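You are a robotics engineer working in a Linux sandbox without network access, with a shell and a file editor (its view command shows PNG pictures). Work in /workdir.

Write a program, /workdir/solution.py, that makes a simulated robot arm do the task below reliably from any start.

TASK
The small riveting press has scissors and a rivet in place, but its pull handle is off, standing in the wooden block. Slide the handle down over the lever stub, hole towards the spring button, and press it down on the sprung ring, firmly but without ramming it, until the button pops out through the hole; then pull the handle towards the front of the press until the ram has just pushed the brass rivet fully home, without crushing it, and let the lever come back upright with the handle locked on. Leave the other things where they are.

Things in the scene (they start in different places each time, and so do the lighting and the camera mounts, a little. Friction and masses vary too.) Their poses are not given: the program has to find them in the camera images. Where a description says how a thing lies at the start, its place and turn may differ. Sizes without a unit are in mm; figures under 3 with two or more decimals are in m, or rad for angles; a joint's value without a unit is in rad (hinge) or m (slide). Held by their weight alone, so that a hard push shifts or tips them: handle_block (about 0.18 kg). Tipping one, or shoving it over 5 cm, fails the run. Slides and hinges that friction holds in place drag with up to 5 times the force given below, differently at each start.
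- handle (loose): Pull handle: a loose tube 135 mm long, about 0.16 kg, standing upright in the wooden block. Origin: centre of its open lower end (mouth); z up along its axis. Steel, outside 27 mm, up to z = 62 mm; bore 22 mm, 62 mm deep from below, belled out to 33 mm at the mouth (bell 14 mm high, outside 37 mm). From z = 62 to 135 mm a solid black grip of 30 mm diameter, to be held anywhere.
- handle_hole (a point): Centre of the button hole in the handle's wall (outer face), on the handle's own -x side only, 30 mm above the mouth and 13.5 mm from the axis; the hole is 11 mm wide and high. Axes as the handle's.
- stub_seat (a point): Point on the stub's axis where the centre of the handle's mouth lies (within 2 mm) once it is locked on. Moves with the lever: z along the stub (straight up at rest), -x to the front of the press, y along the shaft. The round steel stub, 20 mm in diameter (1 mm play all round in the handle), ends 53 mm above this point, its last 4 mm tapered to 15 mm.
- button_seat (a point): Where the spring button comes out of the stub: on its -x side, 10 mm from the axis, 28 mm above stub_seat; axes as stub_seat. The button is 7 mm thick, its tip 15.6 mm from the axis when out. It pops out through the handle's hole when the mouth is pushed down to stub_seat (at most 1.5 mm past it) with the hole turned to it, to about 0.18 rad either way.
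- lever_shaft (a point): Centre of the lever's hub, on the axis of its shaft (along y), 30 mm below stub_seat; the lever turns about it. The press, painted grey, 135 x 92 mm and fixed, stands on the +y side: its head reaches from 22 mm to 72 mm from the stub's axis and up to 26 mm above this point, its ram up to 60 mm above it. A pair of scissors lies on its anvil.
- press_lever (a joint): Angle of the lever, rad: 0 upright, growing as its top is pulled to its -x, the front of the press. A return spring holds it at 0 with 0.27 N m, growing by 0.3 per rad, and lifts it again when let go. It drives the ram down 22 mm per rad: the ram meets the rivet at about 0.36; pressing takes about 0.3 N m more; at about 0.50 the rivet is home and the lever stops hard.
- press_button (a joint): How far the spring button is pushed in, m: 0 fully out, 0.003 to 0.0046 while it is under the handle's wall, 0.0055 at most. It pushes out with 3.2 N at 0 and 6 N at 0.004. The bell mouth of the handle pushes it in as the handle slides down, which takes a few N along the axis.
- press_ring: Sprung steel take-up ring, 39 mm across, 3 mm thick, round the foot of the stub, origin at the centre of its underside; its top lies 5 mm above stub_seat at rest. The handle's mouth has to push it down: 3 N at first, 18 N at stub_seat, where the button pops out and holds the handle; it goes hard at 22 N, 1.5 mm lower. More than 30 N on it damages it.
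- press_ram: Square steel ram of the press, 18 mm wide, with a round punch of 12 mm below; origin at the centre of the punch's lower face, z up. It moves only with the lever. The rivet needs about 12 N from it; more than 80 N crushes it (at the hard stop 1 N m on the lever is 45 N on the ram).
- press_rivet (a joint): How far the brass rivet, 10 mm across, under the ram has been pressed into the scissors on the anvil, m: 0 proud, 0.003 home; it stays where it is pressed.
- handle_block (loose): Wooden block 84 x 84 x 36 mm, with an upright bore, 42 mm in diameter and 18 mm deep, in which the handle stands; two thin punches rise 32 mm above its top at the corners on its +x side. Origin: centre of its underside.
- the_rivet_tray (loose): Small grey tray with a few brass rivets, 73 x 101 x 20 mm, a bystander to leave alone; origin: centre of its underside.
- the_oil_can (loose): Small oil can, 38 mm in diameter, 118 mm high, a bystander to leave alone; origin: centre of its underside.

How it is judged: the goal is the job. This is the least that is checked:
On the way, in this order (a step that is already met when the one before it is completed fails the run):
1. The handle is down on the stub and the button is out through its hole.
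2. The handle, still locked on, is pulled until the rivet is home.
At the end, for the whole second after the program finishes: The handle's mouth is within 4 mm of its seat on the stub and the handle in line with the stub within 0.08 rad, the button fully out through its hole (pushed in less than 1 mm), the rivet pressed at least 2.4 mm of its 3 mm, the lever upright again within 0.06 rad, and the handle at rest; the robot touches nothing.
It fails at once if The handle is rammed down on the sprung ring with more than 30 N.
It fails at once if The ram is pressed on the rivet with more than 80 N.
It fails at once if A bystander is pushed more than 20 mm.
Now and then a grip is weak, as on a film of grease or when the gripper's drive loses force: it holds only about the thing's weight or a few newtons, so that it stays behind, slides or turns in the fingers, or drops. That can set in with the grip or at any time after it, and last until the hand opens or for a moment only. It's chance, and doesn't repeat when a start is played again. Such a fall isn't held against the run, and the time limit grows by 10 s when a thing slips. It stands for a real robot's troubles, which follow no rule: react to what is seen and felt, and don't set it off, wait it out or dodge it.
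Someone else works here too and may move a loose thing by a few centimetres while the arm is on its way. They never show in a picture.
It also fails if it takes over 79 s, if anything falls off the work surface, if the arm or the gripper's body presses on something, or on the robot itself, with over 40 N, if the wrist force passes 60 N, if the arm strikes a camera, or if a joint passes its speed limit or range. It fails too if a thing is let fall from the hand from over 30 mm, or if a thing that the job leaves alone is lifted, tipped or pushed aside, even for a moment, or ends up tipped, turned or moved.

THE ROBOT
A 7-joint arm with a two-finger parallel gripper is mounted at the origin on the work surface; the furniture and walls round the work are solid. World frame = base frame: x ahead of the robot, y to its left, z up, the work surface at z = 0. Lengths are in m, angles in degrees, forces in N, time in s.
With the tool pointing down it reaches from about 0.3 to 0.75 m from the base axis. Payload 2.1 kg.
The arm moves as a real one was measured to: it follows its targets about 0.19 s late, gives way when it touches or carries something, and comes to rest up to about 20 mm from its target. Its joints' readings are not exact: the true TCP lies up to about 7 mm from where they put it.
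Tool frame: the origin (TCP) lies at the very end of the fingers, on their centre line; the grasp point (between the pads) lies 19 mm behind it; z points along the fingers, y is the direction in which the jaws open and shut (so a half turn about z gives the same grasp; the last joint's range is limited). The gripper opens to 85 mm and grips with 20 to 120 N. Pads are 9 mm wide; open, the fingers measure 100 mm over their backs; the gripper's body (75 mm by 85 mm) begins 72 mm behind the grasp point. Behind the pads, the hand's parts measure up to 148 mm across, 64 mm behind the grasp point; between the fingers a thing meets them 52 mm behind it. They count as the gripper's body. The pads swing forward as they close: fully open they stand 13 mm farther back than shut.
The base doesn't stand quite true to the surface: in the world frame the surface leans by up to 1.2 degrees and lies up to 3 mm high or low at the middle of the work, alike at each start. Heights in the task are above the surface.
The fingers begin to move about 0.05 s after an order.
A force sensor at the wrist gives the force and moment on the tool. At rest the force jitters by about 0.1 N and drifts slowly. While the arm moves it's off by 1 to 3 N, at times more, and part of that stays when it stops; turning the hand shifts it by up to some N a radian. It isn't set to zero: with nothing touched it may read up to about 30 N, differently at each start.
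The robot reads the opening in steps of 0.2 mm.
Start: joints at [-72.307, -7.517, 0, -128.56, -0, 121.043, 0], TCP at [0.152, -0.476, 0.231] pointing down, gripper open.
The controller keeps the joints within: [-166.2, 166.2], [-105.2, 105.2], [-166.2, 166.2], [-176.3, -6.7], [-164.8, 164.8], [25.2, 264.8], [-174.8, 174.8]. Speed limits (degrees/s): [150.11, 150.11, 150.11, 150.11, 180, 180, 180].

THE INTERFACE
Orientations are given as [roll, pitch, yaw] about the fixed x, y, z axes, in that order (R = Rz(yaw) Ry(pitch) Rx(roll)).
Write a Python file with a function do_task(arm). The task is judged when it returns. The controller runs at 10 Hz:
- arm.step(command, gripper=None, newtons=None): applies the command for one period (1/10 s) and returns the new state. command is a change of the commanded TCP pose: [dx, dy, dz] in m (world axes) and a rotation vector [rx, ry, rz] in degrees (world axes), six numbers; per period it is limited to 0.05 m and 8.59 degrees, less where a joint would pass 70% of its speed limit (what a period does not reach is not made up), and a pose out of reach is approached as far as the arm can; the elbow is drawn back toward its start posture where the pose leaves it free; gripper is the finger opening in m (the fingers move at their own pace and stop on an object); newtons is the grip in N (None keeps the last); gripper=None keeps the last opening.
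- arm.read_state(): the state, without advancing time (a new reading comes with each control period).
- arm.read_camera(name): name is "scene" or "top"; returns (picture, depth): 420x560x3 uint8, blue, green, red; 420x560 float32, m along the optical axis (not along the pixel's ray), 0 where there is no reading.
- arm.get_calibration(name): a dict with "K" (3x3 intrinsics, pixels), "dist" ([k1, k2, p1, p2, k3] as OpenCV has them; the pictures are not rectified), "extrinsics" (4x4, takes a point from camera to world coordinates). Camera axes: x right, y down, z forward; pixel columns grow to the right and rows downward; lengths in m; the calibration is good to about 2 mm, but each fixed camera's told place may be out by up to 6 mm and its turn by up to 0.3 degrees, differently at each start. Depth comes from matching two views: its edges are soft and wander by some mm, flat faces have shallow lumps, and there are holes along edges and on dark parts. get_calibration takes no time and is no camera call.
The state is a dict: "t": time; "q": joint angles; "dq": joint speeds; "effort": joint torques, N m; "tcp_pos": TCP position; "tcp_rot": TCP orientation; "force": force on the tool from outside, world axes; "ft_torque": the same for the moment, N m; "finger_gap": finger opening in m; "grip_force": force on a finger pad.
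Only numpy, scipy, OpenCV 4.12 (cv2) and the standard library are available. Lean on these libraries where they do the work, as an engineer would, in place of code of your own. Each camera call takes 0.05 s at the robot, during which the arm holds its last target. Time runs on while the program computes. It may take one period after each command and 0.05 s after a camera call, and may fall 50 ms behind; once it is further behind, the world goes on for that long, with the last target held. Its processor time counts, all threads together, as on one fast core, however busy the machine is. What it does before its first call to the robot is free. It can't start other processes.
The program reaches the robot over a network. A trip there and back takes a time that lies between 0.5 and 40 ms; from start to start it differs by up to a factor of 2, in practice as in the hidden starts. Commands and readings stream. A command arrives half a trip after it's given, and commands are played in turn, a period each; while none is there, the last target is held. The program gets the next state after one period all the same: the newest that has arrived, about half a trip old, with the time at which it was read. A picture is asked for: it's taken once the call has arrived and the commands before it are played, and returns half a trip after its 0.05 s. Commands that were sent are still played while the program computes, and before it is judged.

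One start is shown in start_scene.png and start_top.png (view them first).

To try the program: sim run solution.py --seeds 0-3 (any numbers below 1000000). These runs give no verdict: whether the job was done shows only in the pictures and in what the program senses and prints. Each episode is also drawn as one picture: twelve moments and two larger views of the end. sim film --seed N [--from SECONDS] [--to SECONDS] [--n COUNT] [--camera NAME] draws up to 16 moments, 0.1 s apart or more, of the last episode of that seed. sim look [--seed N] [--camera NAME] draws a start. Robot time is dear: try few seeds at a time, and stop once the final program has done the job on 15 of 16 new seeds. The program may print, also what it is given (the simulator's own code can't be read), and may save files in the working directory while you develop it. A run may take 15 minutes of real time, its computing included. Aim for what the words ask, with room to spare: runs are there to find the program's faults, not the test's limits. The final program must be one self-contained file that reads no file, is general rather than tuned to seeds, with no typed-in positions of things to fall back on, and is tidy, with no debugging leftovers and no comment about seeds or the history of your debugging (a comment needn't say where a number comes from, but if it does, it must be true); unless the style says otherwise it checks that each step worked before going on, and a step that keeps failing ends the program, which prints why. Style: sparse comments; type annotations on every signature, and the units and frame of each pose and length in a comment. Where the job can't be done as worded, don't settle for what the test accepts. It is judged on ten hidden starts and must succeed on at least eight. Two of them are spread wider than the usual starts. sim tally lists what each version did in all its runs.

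View /workdir/start_scene.png

View /workdir/start_top.png

```bash
cd /workdir; ls -la; sim --help; sim run --help; sim film --help; sim look --help; python3 -V; nproc
```

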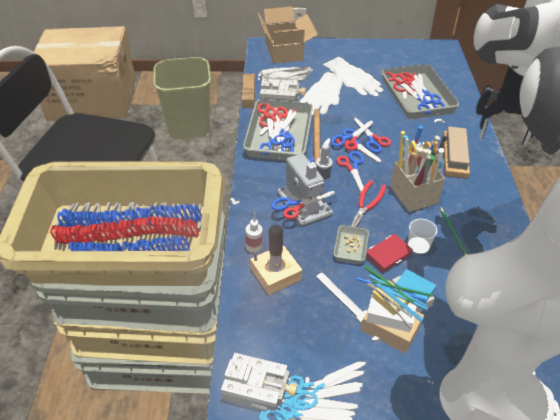

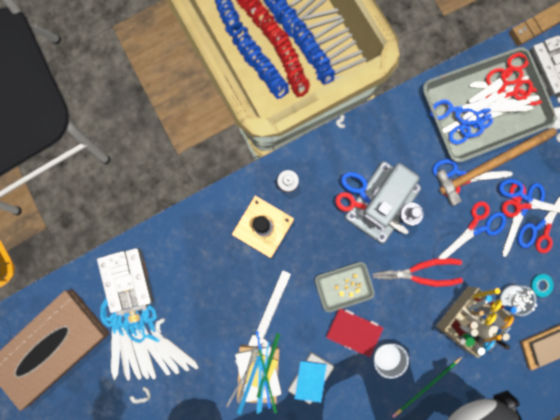

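```text
total 648
drwxr-xr-x  3 agent agent   4096 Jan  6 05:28 .
drwxr-xr-x 23 root  root    4096 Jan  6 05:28 ..
drwxr-xr-x  2 agent agent   4096 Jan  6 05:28 pics
-rw-r--r--  1 agent agent 315966 Jan  1  1970 start_scene.png
-rw-r--r--  1 agent agent 329468 Jan  1  1970 start_top.png
usage: sim [-h] {run,look,film,tally} ...

positional arguments:
  {run,look,film,tally}

options:
  -h, --help            show this help message and exit
usage: sim run [-h] [--seeds SEEDS] [--film] program

positional arguments:
  program

options:
  -h, --help     show this help message and exit
  --seeds SEEDS
  --film
usage: sim film [-h] [--seed SEED] [--from START] [--to STOP] [--n N]
                [--camera CAMERA]

options:
  -h, --help       show this help message and exit
  --seed SEED
  --from START
  --to STOP
  --n N
  --camera CAMERA
usage: sim look [-h] [--seed SEED] [--camera CAMERA]

options:
  -h, --help       show this help message and exit
  --seed SEED
  --camera CAMERA
Python 3.13.15
4
```

```bash
cd /workdir; mkdir -p dev data; cat > dev/cap.py <<'E'
import numpy as np, pickle, os, time
def do_task(arm):
    d={}
    for c in ("scene","top"):
        d[c]=[arm.read_camera(c) for _ in range(4)]
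        d[c+"_cal"]=arm.get_calibration(c)
    d["state"]=arm.read_state()
    n=len([f for f in os.listdir("/workdir/data") if f.startswith("cap")])
    pickle.dump(d,open(f"/workdir/data/cap{n}.pkl","wb"))
    print(n,d["state"]); 
    if n==0: print(d["scene_cal"],d["top_cal"])
E
sim run dev/cap.py --seeds 0-5; ls data pics; sim tally; python3 -c "import matplotlib, scipy; print(scipy.__version__)"
```

```text
seed 0: ran (2.0 s)
  peaks (forces smoothed over 0.04 s; joint_speed as a share of its limit): {'wrist_N': 0.12, 'joint_speed': 0.0}
  printed:
    1 {'t': 0.6833, 'q': array([-7.23076098e+01, -6.87239619e+00,  2.97781211e-04, -1.28510383e+02,
           -1.70748768e-04,  1.21053945e+02,  2.19484022e-04]), 'dq': array([-0.00649624,  0.08345582, -0.01414796, -0.10714308,  0.13732239,
           -0.04948082,  0.0090092 ]), 'effort': array([ 5.37886401e-03, -2.77192742e+01, -1.18002613e-01,  2.41300677e+01,
            6.72906943e-01,  2.68471896e+00, -7.74214814e-02]), 'tcp_pos': array([ 0.15172826, -0.47563937,  0.22610531]), 'tcp_rot': array([179.99981675,   0.5840418 , -72.30744594]), 'force': array([  6.11544105,  11.50669431, -19.65103065]), 'ft_torque': array([ 0.37798894, -0.01772668,  0.11172518]), 'grip_force': 0.0, 'finger_gap': 0.085488}
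seed 1: ran (1.86 s)
  peaks (forces smoothed over 0.04 s; joint_speed as a share of its limit): {'wrist_N': 0.12, 'joint_speed': 0.0}
  printed:
    2 {'t': 0.55, 'q': array([-7.23069856e+01, -6.87231554e+00,  6.23284193e-05, -1.28510902e+02,
           -3.56097098e-04,  1.21053873e+02,  2.95637216e-04]), 'dq': array([-0.11450423, -0.02904036, -0.05653328,  0.15700125, -0.1111292 ,
            0.10816714, -0.12358128]), 'effort': array([ 5.36024401e-03, -2.77148519e+01, -1.47486451e-01,  2.41305272e+01,
            6.98059369e-01,  2.68498937e+00, -5.74438258e-02]), 'tcp_pos': array([ 0.15172956, -0.47563432,  0.22610038]), 'tcp_rot': array([179.99968634,   0.58471339, -72.30703578]), 'force': array([  1.72664352, -11.32812532,  -4.89371304]), 'ft_torque': array([ 0.02436101, -0.01055766,  0.01865452]), 'grip_force': 0.0, 'finger_gap': 0.085488}
seed 2: ran (1.95 s)
  peaks (forces smoothed over 0.04 s; joint_speed as a share of its limit): {'wrist_N': 0.12, 'joint_speed': 0.0}
  printed:
    0 {'t': 0.6333, 'q': array([-7.23067018e+01, -6.87300741e+00, -6.59714739e-04, -1.28511239e+02,
           -2.92076023e-04,  1.21052781e+02,  2.82518004e-04]), 'dq': array([-0.07300186,  0.09259565,  0.01819137, -0.05091948,  0.06440412,
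            0.14548561,  0.01959997]), 'effort': array([-6.16241488e-03, -2.77286895e+01, -1.56342131e-01,  2.41332688e+01,
            6.82053807e-01,  2.69132165e+00, -7.34291785e-02]), 'tcp_pos': array([ 0.15172423, -0.47562872,  0.22610211]), 'tcp_rot': array([179.99982738,   0.58545062, -72.30748786]), 'force': array([ -0.38610226,  -4.27812336, -16.97162534]), 'ft_torque': array([ 0.0817414 , -0.26297724,  0.06132913]), 'grip_force': 0.0, 'finger_gap': 0.085488}
    {'K': array([[575.66227466,   0.        , 273.41246044],
           [  0.        , 575.66227466, 217.65673876],
           [  0.        ,   0.        ,   1.        ]]), 'dist': array([-0.06812564,  0.        ,  0.        ,  0.        ,  0.        ]), 'extrinsics': array([[-0.86538972, -0.37069116,  0.33717755,  0.08292234],
           [-0.50109531,  0.64289885, -0.5792966 ,  0.59068623],
           [-0.00203093, -0.67027541, -0.74210966,  1.02517325],
           [ 0.        ,  0.        ,  0.        ,  1.        ]])} {'K': array([[754.77499699,   0.        , 288.43065868],
           [  0.        , 754.77499699, 209.6517959 ],
           [  0.        ,   0.        ,   1.        ]]), 'dist': array([-0.33850984,  0.        ,  0.        ,  0.        ,  0.        ]), 'extrinsics': array([[-0.02945844, -0.99800615,  0.05582051,  0.43201762],
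           [-0.99942801,  0.03033634,  0.01494547, -0.1379672 ],
           [-0.01660906, -0.05534831, -0.99832896,  1.44546269],
           [ 0.        ,  0.        ,  0.        ,  1.        ]])}
seed 3: ran (1.91 s)
  peaks (forces smoothed over 0.04 s; joint_speed as a share of its limit): {'wrist_N': 0.12, 'joint_speed': 0.0}
  printed:
    3 {'t': 0.6, 'q': array([-7.23073701e+01, -6.87345629e+00,  6.94368490e-04, -1.28511349e+02,
            3.96229800e-04,  1.21053921e+02,  1.90624355e-04]), 'dq': array([ 0.03403227,  0.00256102, -0.03928954,  0.07118736,  0.05939021,
            0.03041911,  0.04446334]), 'effort': array([-7.39470690e-03, -2.77133140e+01, -1.33957788e-01,  2.41356139e+01,
            6.91169690e-01,  2.67972011e+00, -7.48523401e-02]), 'tcp_pos': array([ 0.15173377, -0.47563194,  0.22610684]), 'tcp_rot': array([-179.99974769,    0.58397174,  -72.30707663]), 'force': array([5.49448493, 0.06641933, 0.52454331]), 'ft_torque': array([-0.01014386, -0.07702815,  0.03692787]), 'grip_force': 0.0, 'finger_gap': 0.085488}
seed 4: ran (1.87 s)
  peaks (forces smoothed over 0.04 s; joint_speed as a share of its limit): {'wrist_N': 0.12, 'joint_speed': 0.0}
  printed:
    4 {'t': 0.5667, 'q': array([-7.23078995e+01, -6.87303872e+00,  5.76357408e-05, -1.28511139e+02,
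            8.20912121e-05,  1.21054222e+02, -2.04667893e-04]), 'dq': array([-0.06579674,  0.07272961, -0.00083536,  0.05462193,  0.07641658,
           -0.13007164,  0.08365033]), 'effort': array([-5.27668106e-03, -2.77211142e+01, -1.39119163e-01,  2.41384368e+01,
            6.87772122e-01,  2.69907763e+00, -5.93486353e-02]), 'tcp_pos': array([ 0.15172389, -0.47563759,  0.22610532]), 'tcp_rot': array([-179.99993492,    0.58387803,  -72.30768001]), 'force': array([-14.00710588,  -1.20705683,  -4.34579563]), 'ft_torque': array([-0.06240248,  0.37599354,  0.11247466]), 'grip_force': 0.0, 'finger_gap': 0.085488}
seed 5: ran (1.96 s)
  peaks (forces smoothed over 0.04 s; joint_speed as a share of its limit): {'wrist_N': 0.12, 'joint_speed': 0.0}
  printed:
    5 {'t': 0.6417, 'q': array([-7.23073425e+01, -6.87289315e+00, -3.79705278e-04, -1.28511013e+02,
            1.61424984e-04,  1.21054205e+02,  1.41757323e-04]), 'dq': array([-0.04607354,  0.00537799, -0.11555431,  0.01496571,  0.11848618,
            0.04393988, -0.12410856]), 'effort': array([-3.48624673e-03, -2.77356623e+01, -1.52483058e-01,  2.41350825e+01,
            6.89299889e-01,  2.67419491e+00, -7.27323684e-02]), 'tcp_pos': array([ 0.15172546, -0.47563769,  0.22610502]), 'tcp_rot': array([-179.99981856,    0.58391556,  -72.30794403]), 'force': array([  2.7347621 , -14.02263596,  -2.87699673]), 'ft_torque': array([-0.93620347, -0.10164331, -0.44173197]), 'grip_force': 0.0, 'finger_gap': 0.085488}
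6 run
data:
cap0.pkl
cap1.pkl
cap2.pkl
cap3.pkl
cap4.pkl
cap5.pkl

pics:
version 1, dev/cap.py: 6 runs, on seeds 0-5; peak wrist force 0 N, highest fall 0 mm, largest shift of a thing to be left alone 0 mm
The program as it stands hasn't run.
Traceback (most recent call last):
  File "<string>", line 1, in <module>
    import matplotlib, scipy; print(scipy.__version__)
    ^^^^^^^^^^^^^^^^^^^^^^^^
ModuleNotFoundError: No module named 'matplotlib'
```

```bash
cd /workdir; cat > dev/view.py <<'E'
import numpy as np, pickle, cv2
ims=[];
for c in ("scene","top"):
    ims=[]
    for n in range(6):
        d=pickle.load(open(f"data/cap{n}.pkl","rb"))
        ims.append(d[c][0][0]); print(c,d[c+"_cal"]["extrinsics"][:3,3],d[c+"_cal"]["K"][0], d[c+"_cal"]["dist"][0])
    cv2.imwrite(f"pics/all_{c}.png",np.vstack([np.hstack(ims[:3]),np.hstack(ims[3:])]))
E
python3 dev/view.py; sim look --seed 0; sim look --seed 0 --camera foo; ls pics
```

View /workdir/pics/all_scene.png

View /workdir/pics/all_top.png

```text
scene [0.08292234 0.59068623 1.02517325] [575.66227466   0.         273.41246044] -0.06812563571046286
scene [0.0875557  0.59109001 1.01656825] [575.66227466   0.         273.41246044] -0.06812563571046286
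scene [0.10373691 0.60944164 1.01939972] [575.66227466   0.         273.41246044] -0.06812563571046286
scene [0.09249119 0.60231024 1.02954278] [575.66227466   0.         273.41246044] -0.06812563571046286
scene [0.09902168 0.61298079 1.04111645] [575.66227466   0.         273.41246044] -0.06812563571046286
scene [0.09446368 0.61873263 1.0181437 ] [575.66227466   0.         273.41246044] -0.06812563571046286
top [ 0.43201762 -0.1379672   1.44546269] [754.77499699   0.         288.43065868] -0.3385098440390645
top [ 0.44588017 -0.11945866  1.42124806] [754.77499699   0.         288.43065868] -0.3385098440390645
top [ 0.44563969 -0.13009435  1.41663642] [754.77499699   0.         288.43065868] -0.3385098440390645
top [ 0.44724914 -0.13833159  1.44031882] [754.77499699   0.         288.43065868] -0.3385098440390645
top [ 0.4478172  -0.13184637  1.41320473] [754.77499699   0.         288.43065868] -0.3385098440390645
top [ 0.42234677 -0.13202471  1.44330677] [754.77499699   0.         288.43065868] -0.3385098440390645
picture: /workdir/pics/look_1.png
all_scene.png
all_top.png
look_1.png
refused: cameras: scene, top
```

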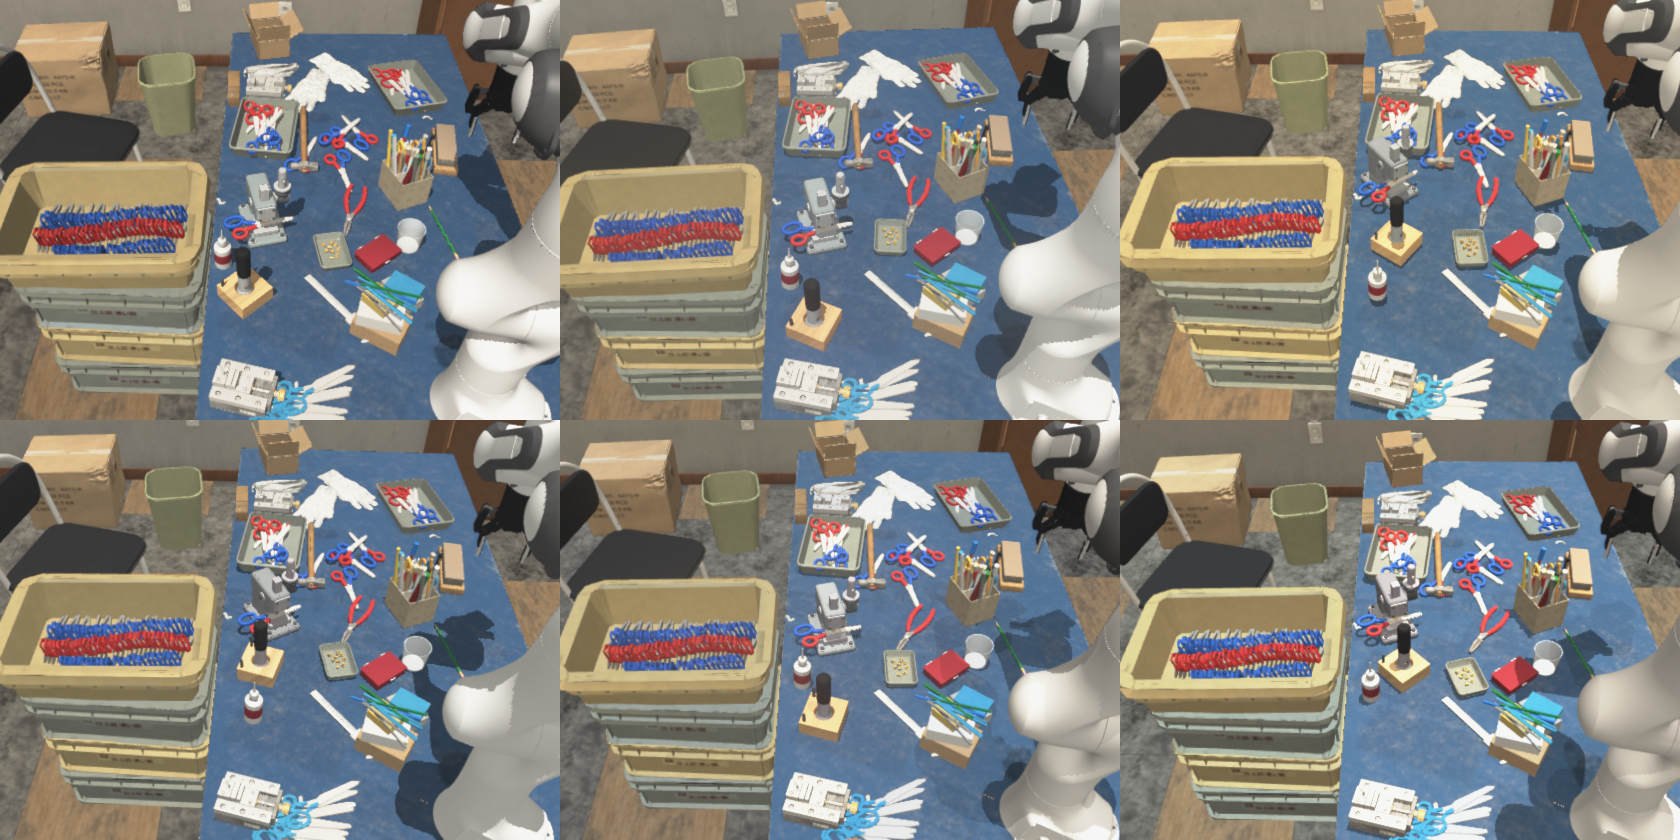

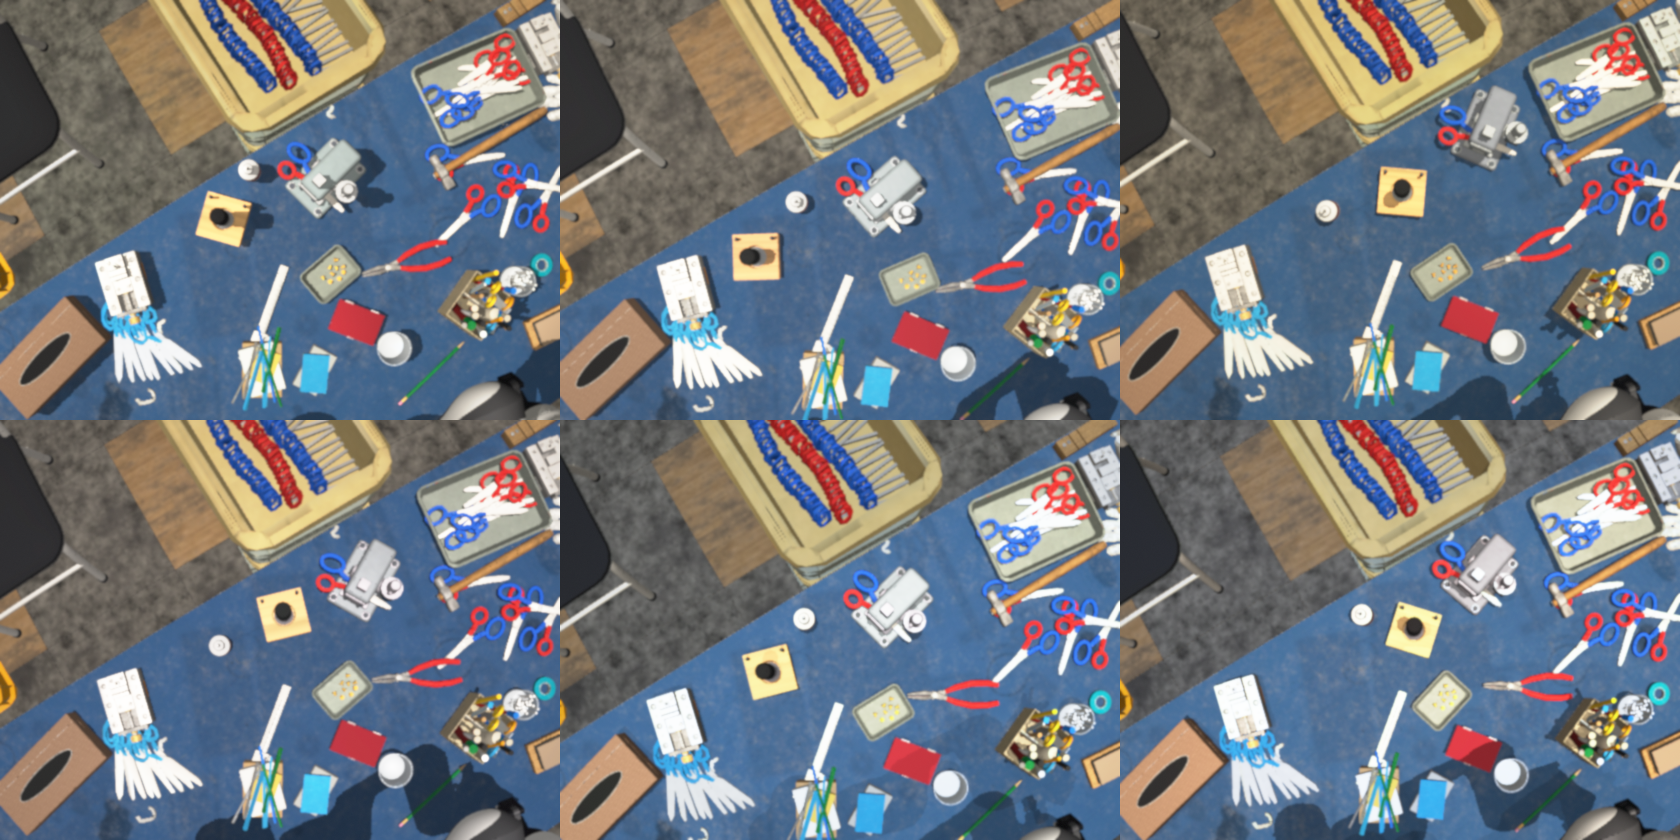

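```bash
cd /workdir; cat > dev/view2.py <<'E'
import numpy as np, pickle, cv2
ims=[]
for n in range(6):
    d=pickle.load(open(f"data/cap{n}.pkl","rb"))
    im=np.mean([x[0] for x in d["scene"]],0).astype(np.uint8)
    ims.append(cv2.resize(im[110:340,200:330],None,fx=4.5,fy=4.5,interpolation=cv2.INTER_CUBIC))
cv2.imwrite("pics/z1.png",np.hstack(ims[:3]));cv2.imwrite("pics/z2.png",np.hstack(ims[3:]))
ims=[]
for n in range(2):
    d=pickle.load(open(f"data/cap{n}.pkl","rb"))
    row=[]
    for c,sl,lo,hi in (("top",np.s_[120:300,160:400],1.22,1.47),("scene",np.s_[160:340,150:390],1.05,1.45)):
        z=d[c][0][1][sl]
        v=cv2.applyColorMap(np.clip((z-lo)/(hi-lo)*255,0,255).astype(np.uint8),cv2.COLORMAP_TURBO);v[z==0]=0
        row.append(cv2.resize(v,None,fx=3.5,fy=3.5,interpolation=cv2.INTER_NEAREST))
        zz=np.array([x[1][sl] for x in d[c]]); ok=(zz>0).all(0); print(c,np.median(zz.std(0)[ok]), np.array([x[0] for x in d[c]]).std(0).mean())
    ims.append(np.hstack(row))
cv2.imwrite("pics/z3.png",np.vstack(ims))
E
python3 dev/view2.py
```

View /workdir/pics/z1.png

View /workdir/pics/z2.png

View /workdir/pics/z3.png

View /workdir/pics/look_1.png

```text
top 0.0027241716 0.3444615674059478
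scene 0.0024914015 0.34976735218229815
top 0.0027621905 0.33773482853155234
scene 0.0024490948 0.34218912325879763
```

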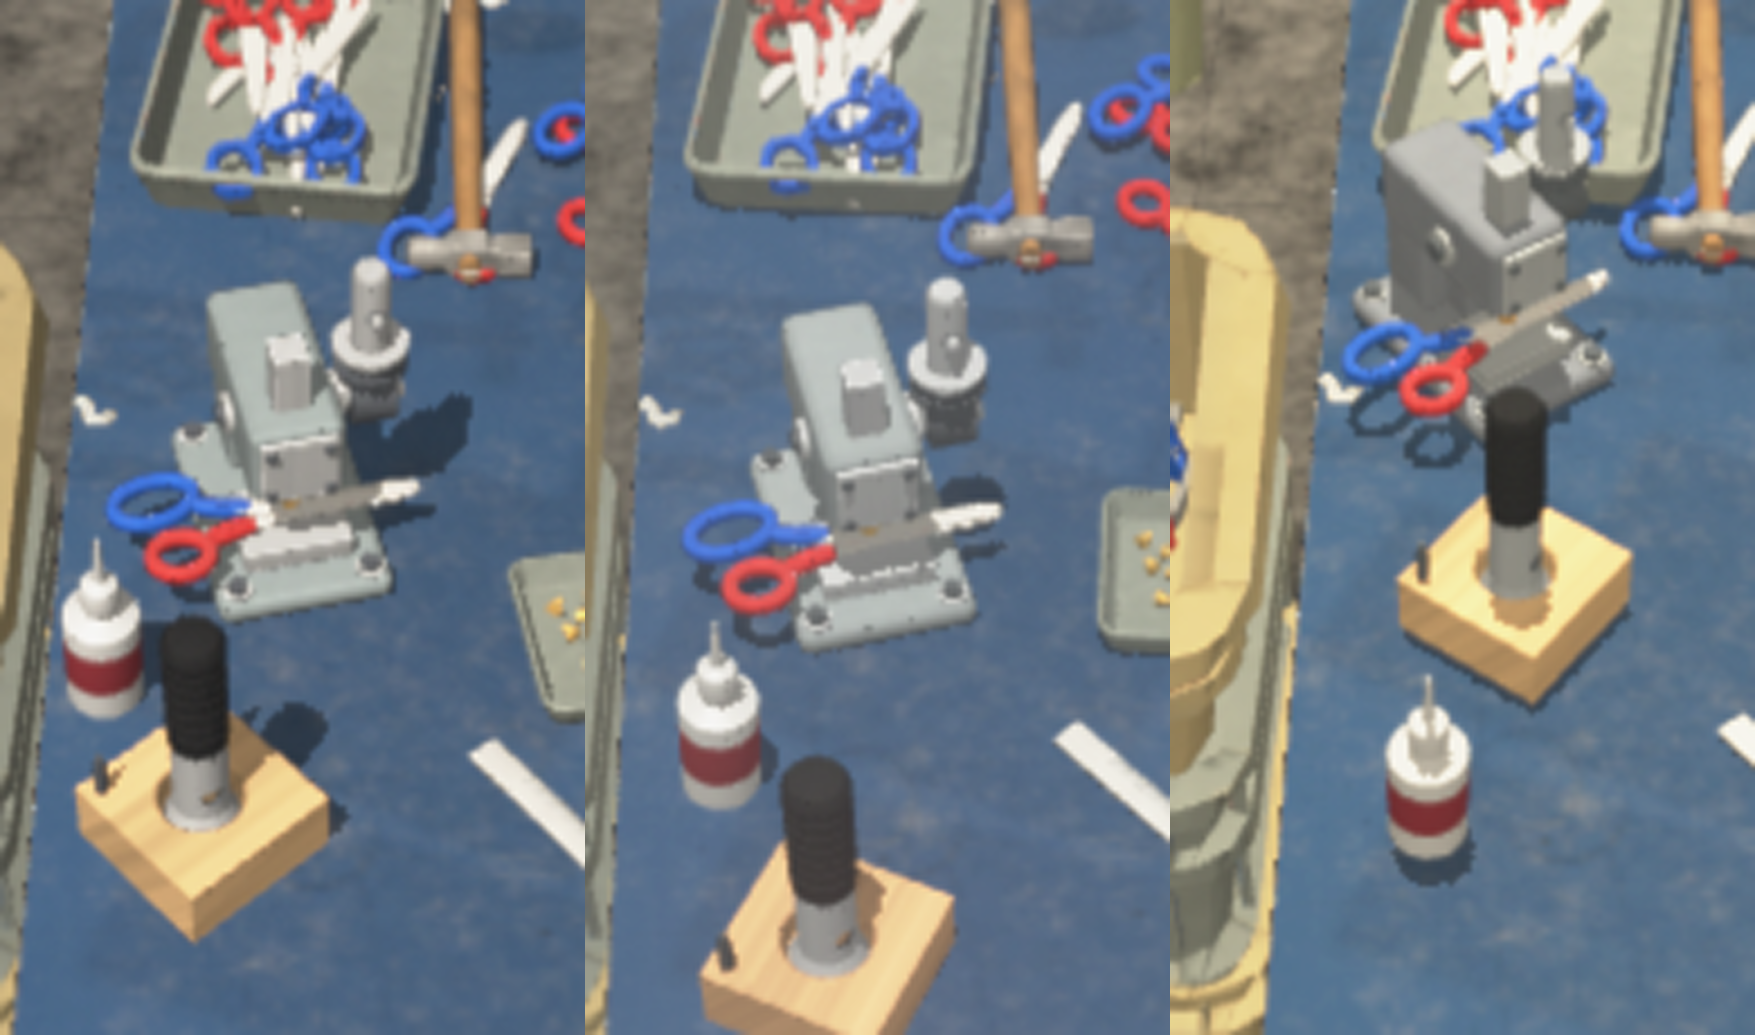

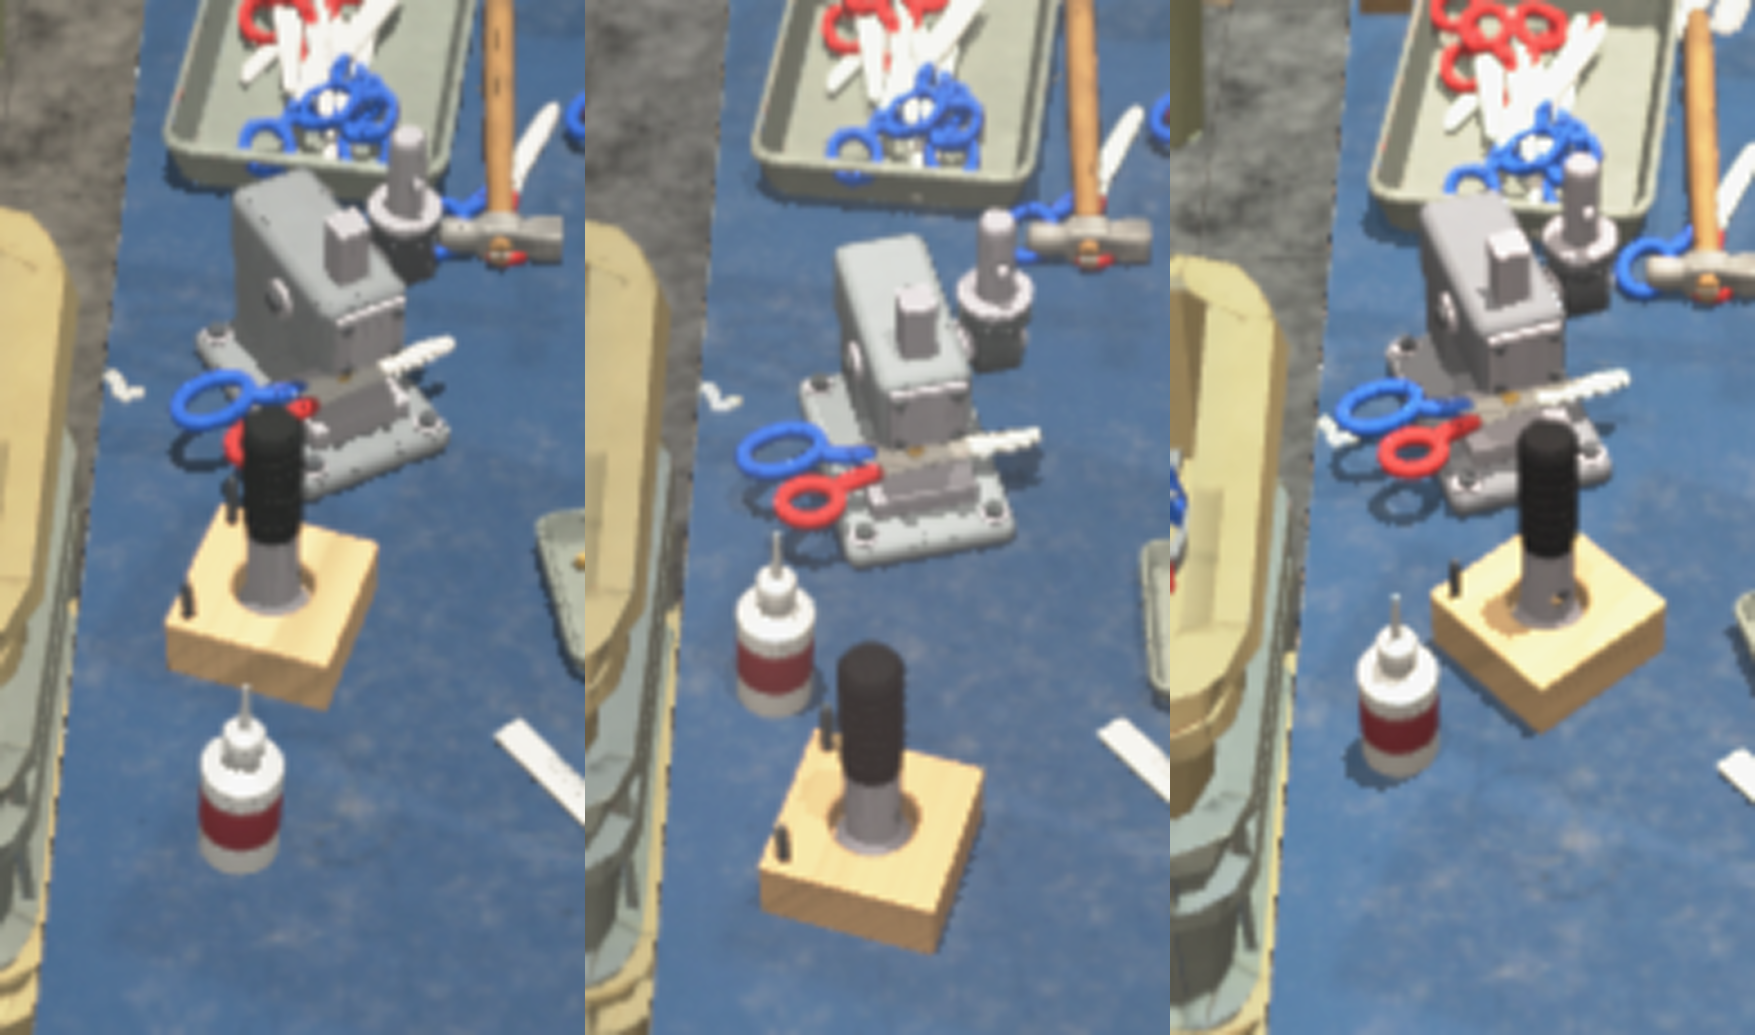

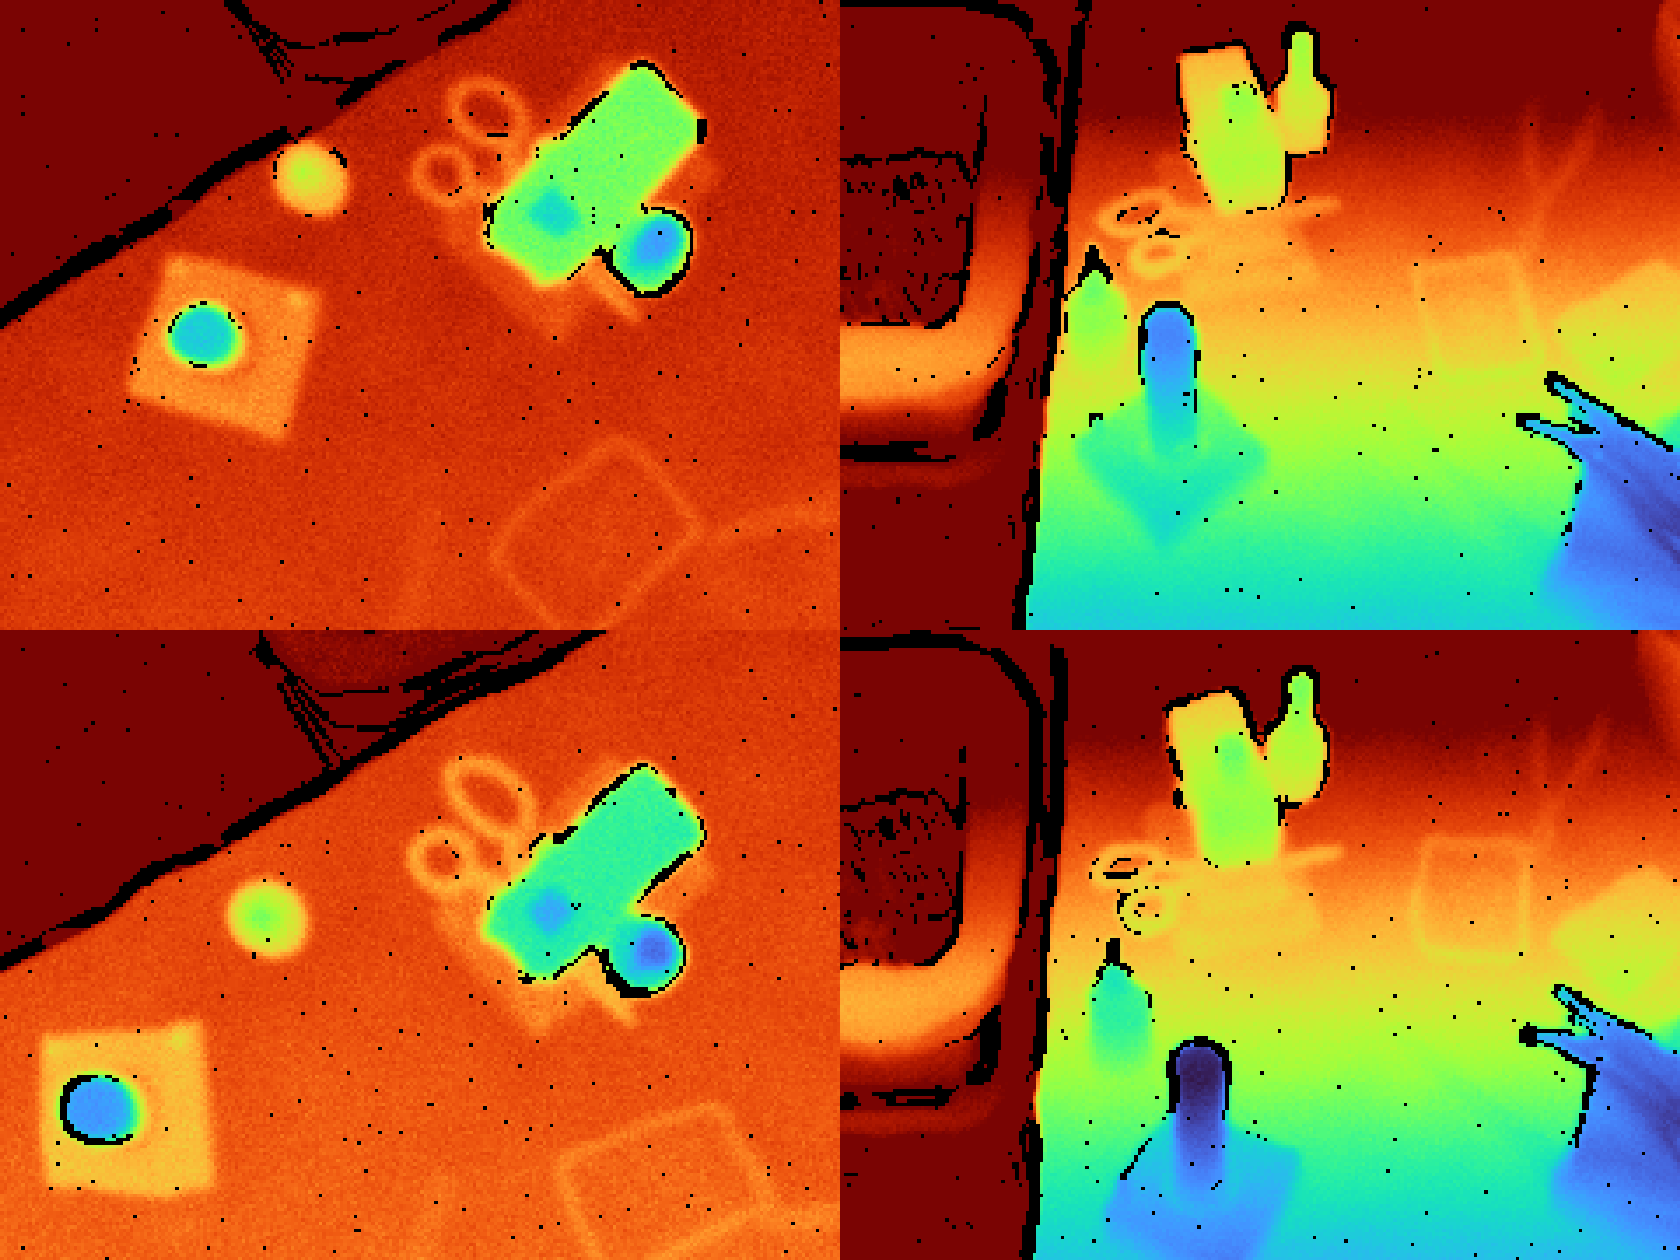

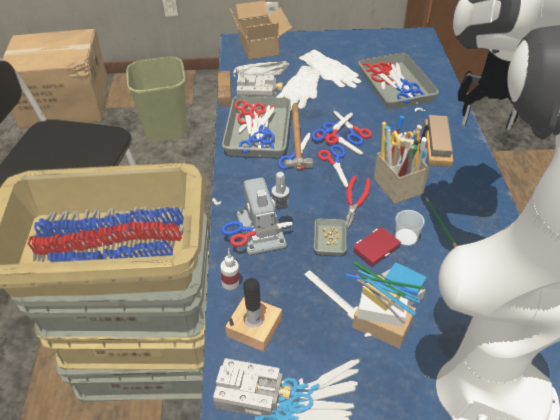

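```bash
cd /workdir; cat > dev/lib.py <<'E'
import numpy as np, pickle, cv2
def rays(cal):
    u,v=np.meshgrid(np.arange(560.),np.arange(420.))
    p=cv2.undistortPointsIter(np.stack([u,v],-1).reshape(-1,1,2),cal["K"],cal["dist"],None,None,(3,30,1e-9)).reshape(420,560,2)
    return np.dstack([p,np.ones((420,560))])
def fuse(fr):
    z=np.array([f[1] for f in fr]); n=(z>0).sum(0)
    return np.mean([f[0] for f in fr],0), np.where(n>=len(fr)/2,z.sum(0)/np.maximum(n,1),np.nan)
def cloud(cal,z):
    T=cal["extrinsics"]; return (rays(cal)*z[...,None])@T[:3,:3].T+T[:3,3]
def plane(P):
    Q=P.reshape(-1,3); Q=Q[np.isfinite(Q[:,2])]; Q=Q[(np.hypot(Q[:,0]-.5,Q[:,1]+.1)<.35)]
    c=np.zeros(3)
    A=np.c_[Q[:,:2],np.ones(len(Q))]
    for t in (.02,.012,.007,.004,.004,.004):
        m=abs(Q[:,2]-A@c)<t; c=np.linalg.lstsq(A[m],Q[m,2],rcond=None)[0]
    return c
E
cat > dev/view3.py <<'E'
from lib import *
rows=[]
for n in range(6):
    d=pickle.load(open(f"data/cap{n}.pkl","rb")); row=[]
    for c in ("top","scene"):
        im,z=fuse(d[c]); P=cloud(d[c+"_cal"],z); pl=plane(P); print(n,c,np.degrees(pl[:2]).round(2),(pl@[.55,-.1,1]).round(4))
        Q=P.reshape(-1,3); Q=Q[np.isfinite(Q[:,2])]; h=Q[:,2]-Q[:,:2]@pl[:2]-pl[2]
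        o=np.argsort(h);Q=Q[o];h=h[o]
        img=np.zeros((250,300))
        r=((.8-Q[:,0])/.002).astype(int); cc=((.2-Q[:,1])/.002).astype(int); m=(r>=0)&(r<250)&(cc>=0)&(cc<300)
        img[r[m],cc[m]]=h[m]
        row.append(cv2.applyColorMap(np.clip(img/.2*255,0,255).astype(np.uint8),cv2.COLORMAP_TURBO))
    rows.append(np.hstack(row))
cv2.imwrite("pics/z1.png",cv2.resize(np.vstack([np.hstack(rows[i:i+2]) for i in (0,2,4)]),None,fx=1.5,fy=1.5,interpolation=0))
E
python3 dev/view3.py
```

View /workdir/pics/z1.png

```text
0 top [-0.2   0.75] 0.0047
0 scene [-0.19  0.81] -0.0055
1 top [-0.31  0.74] -0.0041
1 scene [-0.41  0.88] -0.0055
2 top [-0.25  0.87] -0.0028
2 scene [-0.13  0.86] -0.0081
3 top [-0.42  0.41] -0.0022
3 scene [-0.14  0.46] 0.0007
4 top [-0.47  0.59] -0.0063
4 scene [-0.3   0.62] 0.0018
5 top [-0.38  0.6 ] -0.0048
5 scene [-0.39  0.48] 0.0005
```

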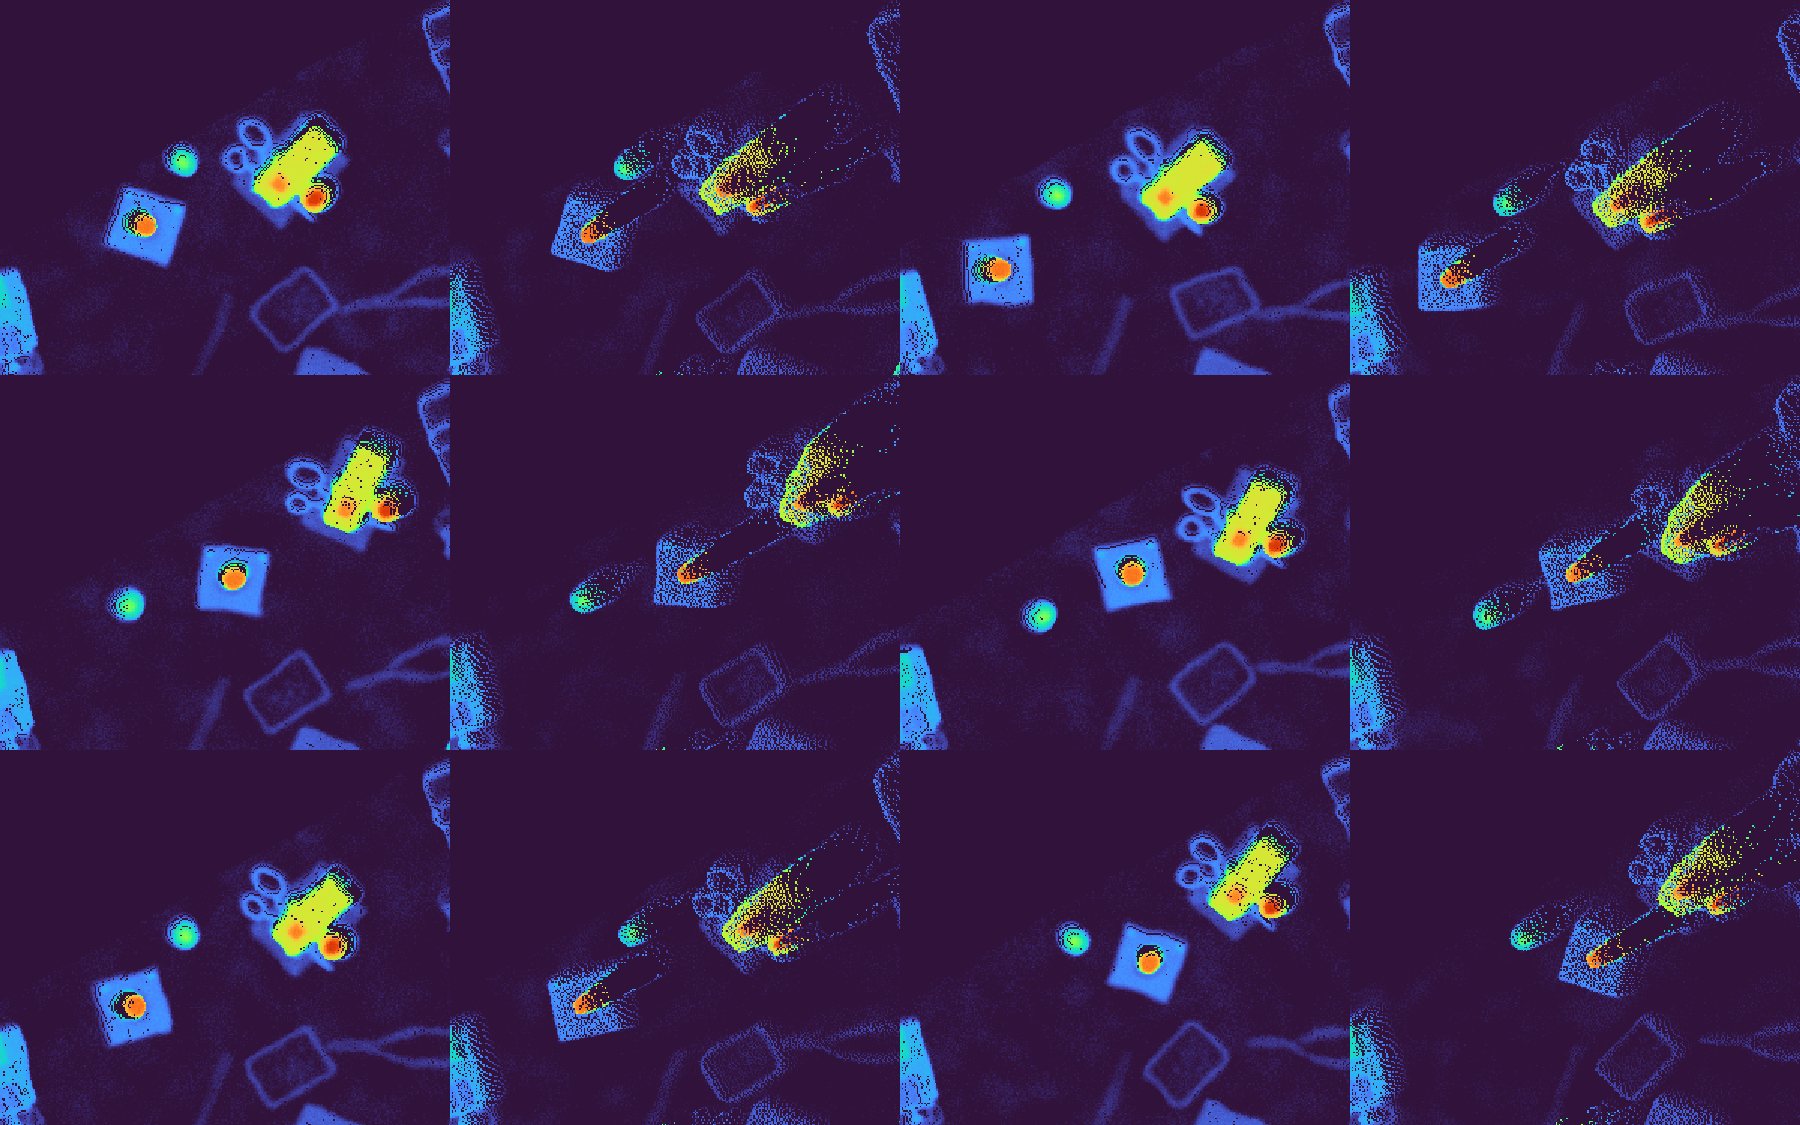

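```bash
cd /workdir; cat >> dev/lib.py <<'E'
def project(cal,P):
    T=cal["extrinsics"]; Q=(np.asarray(P)-T[:3,3])@T[:3,:3]; x=Q[...,:2]/Q[...,2:]
    x=x*(1+cal["dist"][0]*(x**2).sum(-1,keepdims=True)); K=cal["K"]
    return x*[K[0,0],K[1,1]]+K[:2,2]
def coarse(im,P,pl):
    h=P[...,2]-P[...,:2]@pl[:2]-pl[2]
    near=np.hypot(P[...,0]-.55,P[...,1]+.1)<.25
    m=((h>.108)&(h<.165)&near&(im.max(-1)>70)).astype(np.uint8)
    m=cv2.morphologyEx(m,cv2.MORPH_CLOSE,np.ones((3,3)))
    n,l,st,_=cv2.connectedComponentsWithStats(m); k=1+np.argmax(st[1:,4]); 
    pm=cv2.dilate((l==k).astype(np.uint8),np.ones((15,15)))>0
    s=pm&(h>.165); stub=P[s].mean(0)
    hd=(l==k)&(np.linalg.norm(P[...,:2]-stub[:2],axis=-1)>.027)&np.isfinite(h)
    Q=P[hd][:,:2]; w,v=np.linalg.eigh(np.cov(Q.T)); ax=v[:,1]; c=Q.mean(0)
    ay=np.array([-ax[1],ax[0]])
    if (c-stub[:2])@ay<0: ax=-ax
    hm=(h>.14)&(h<.17)&near&(im.max(-1)<70)&~pm
    return stub,np.arctan2(ax[1],ax[0]),np.median(P[hm],0),np.median(h[hd]),np.percentile(h[s],80),np.median(h[hm])
E
cat > dev/view4.py <<'E'
from lib import *
rows=[]
for n in range(6):
    d=pickle.load(open(f"data/cap{n}.pkl","rb")); row=[]
    im,z=fuse(d["top"]); P=cloud(d["top_cal"],z); pl=plane(P); r=coarse(im,P,pl); print(np.round(r[0],4),np.degrees(r[1]).round(1),r[2].round(4),np.round(r[3:],4))
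    s,yaw=r[:2]
    gx,gy=np.meshgrid(np.arange(-.08,.1,.0004),np.arange(.1,-.04,-.0004))
    W=np.dstack([s[0]+gx*np.cos(yaw)-gy*np.sin(yaw),s[1]+gx*np.sin(yaw)+gy*np.cos(yaw),0*gx+pl@[s[0],s[1],1]+.12])
    uv=project(d["top_cal"],W).astype(np.float32)
    o=cv2.remap(im.astype(np.float32),uv[...,0],uv[...,1],cv2.INTER_CUBIC).clip(0,255).astype(np.uint8)
    for i in range(0,450,50):
        for j in range(0,350,50): cv2.circle(o,(i,j),1,(0,0,255),-1)
    rows.append(o)
cv2.imwrite("pics/z1.png",np.vstack([np.hstack(rows[:3]),np.hstack(rows[3:])]))
E
python3 dev/view4.py
```

View /workdir/pics/z1.png

```text
[ 0.5348 -0.2192  0.1727] -45.6 [0.4984 0.004  0.1571] [0.1158 0.1718 0.1508]
[ 0.5186 -0.2016  0.1653] -47.5 [0.441  0.0641 0.1495] [0.1164 0.1728 0.1508]
[ 0.619  -0.3138  0.1629] -26.9 [ 0.5268 -0.1114  0.1465] [0.1149 0.1715 0.1494]
[ 0.5729 -0.3002  0.1665] -33.3 [ 0.5331 -0.1104  0.1488] [0.1163 0.1724 0.1508]
[ 0.5376 -0.2428  0.1619] -46.0 [0.4593 0.0171 0.1462] [0.1153 0.1718 0.1505]
[ 0.5891 -0.2935  0.1633] -40.6 [ 0.5149 -0.1326  0.1449] [0.1154 0.1733 0.1498]
```

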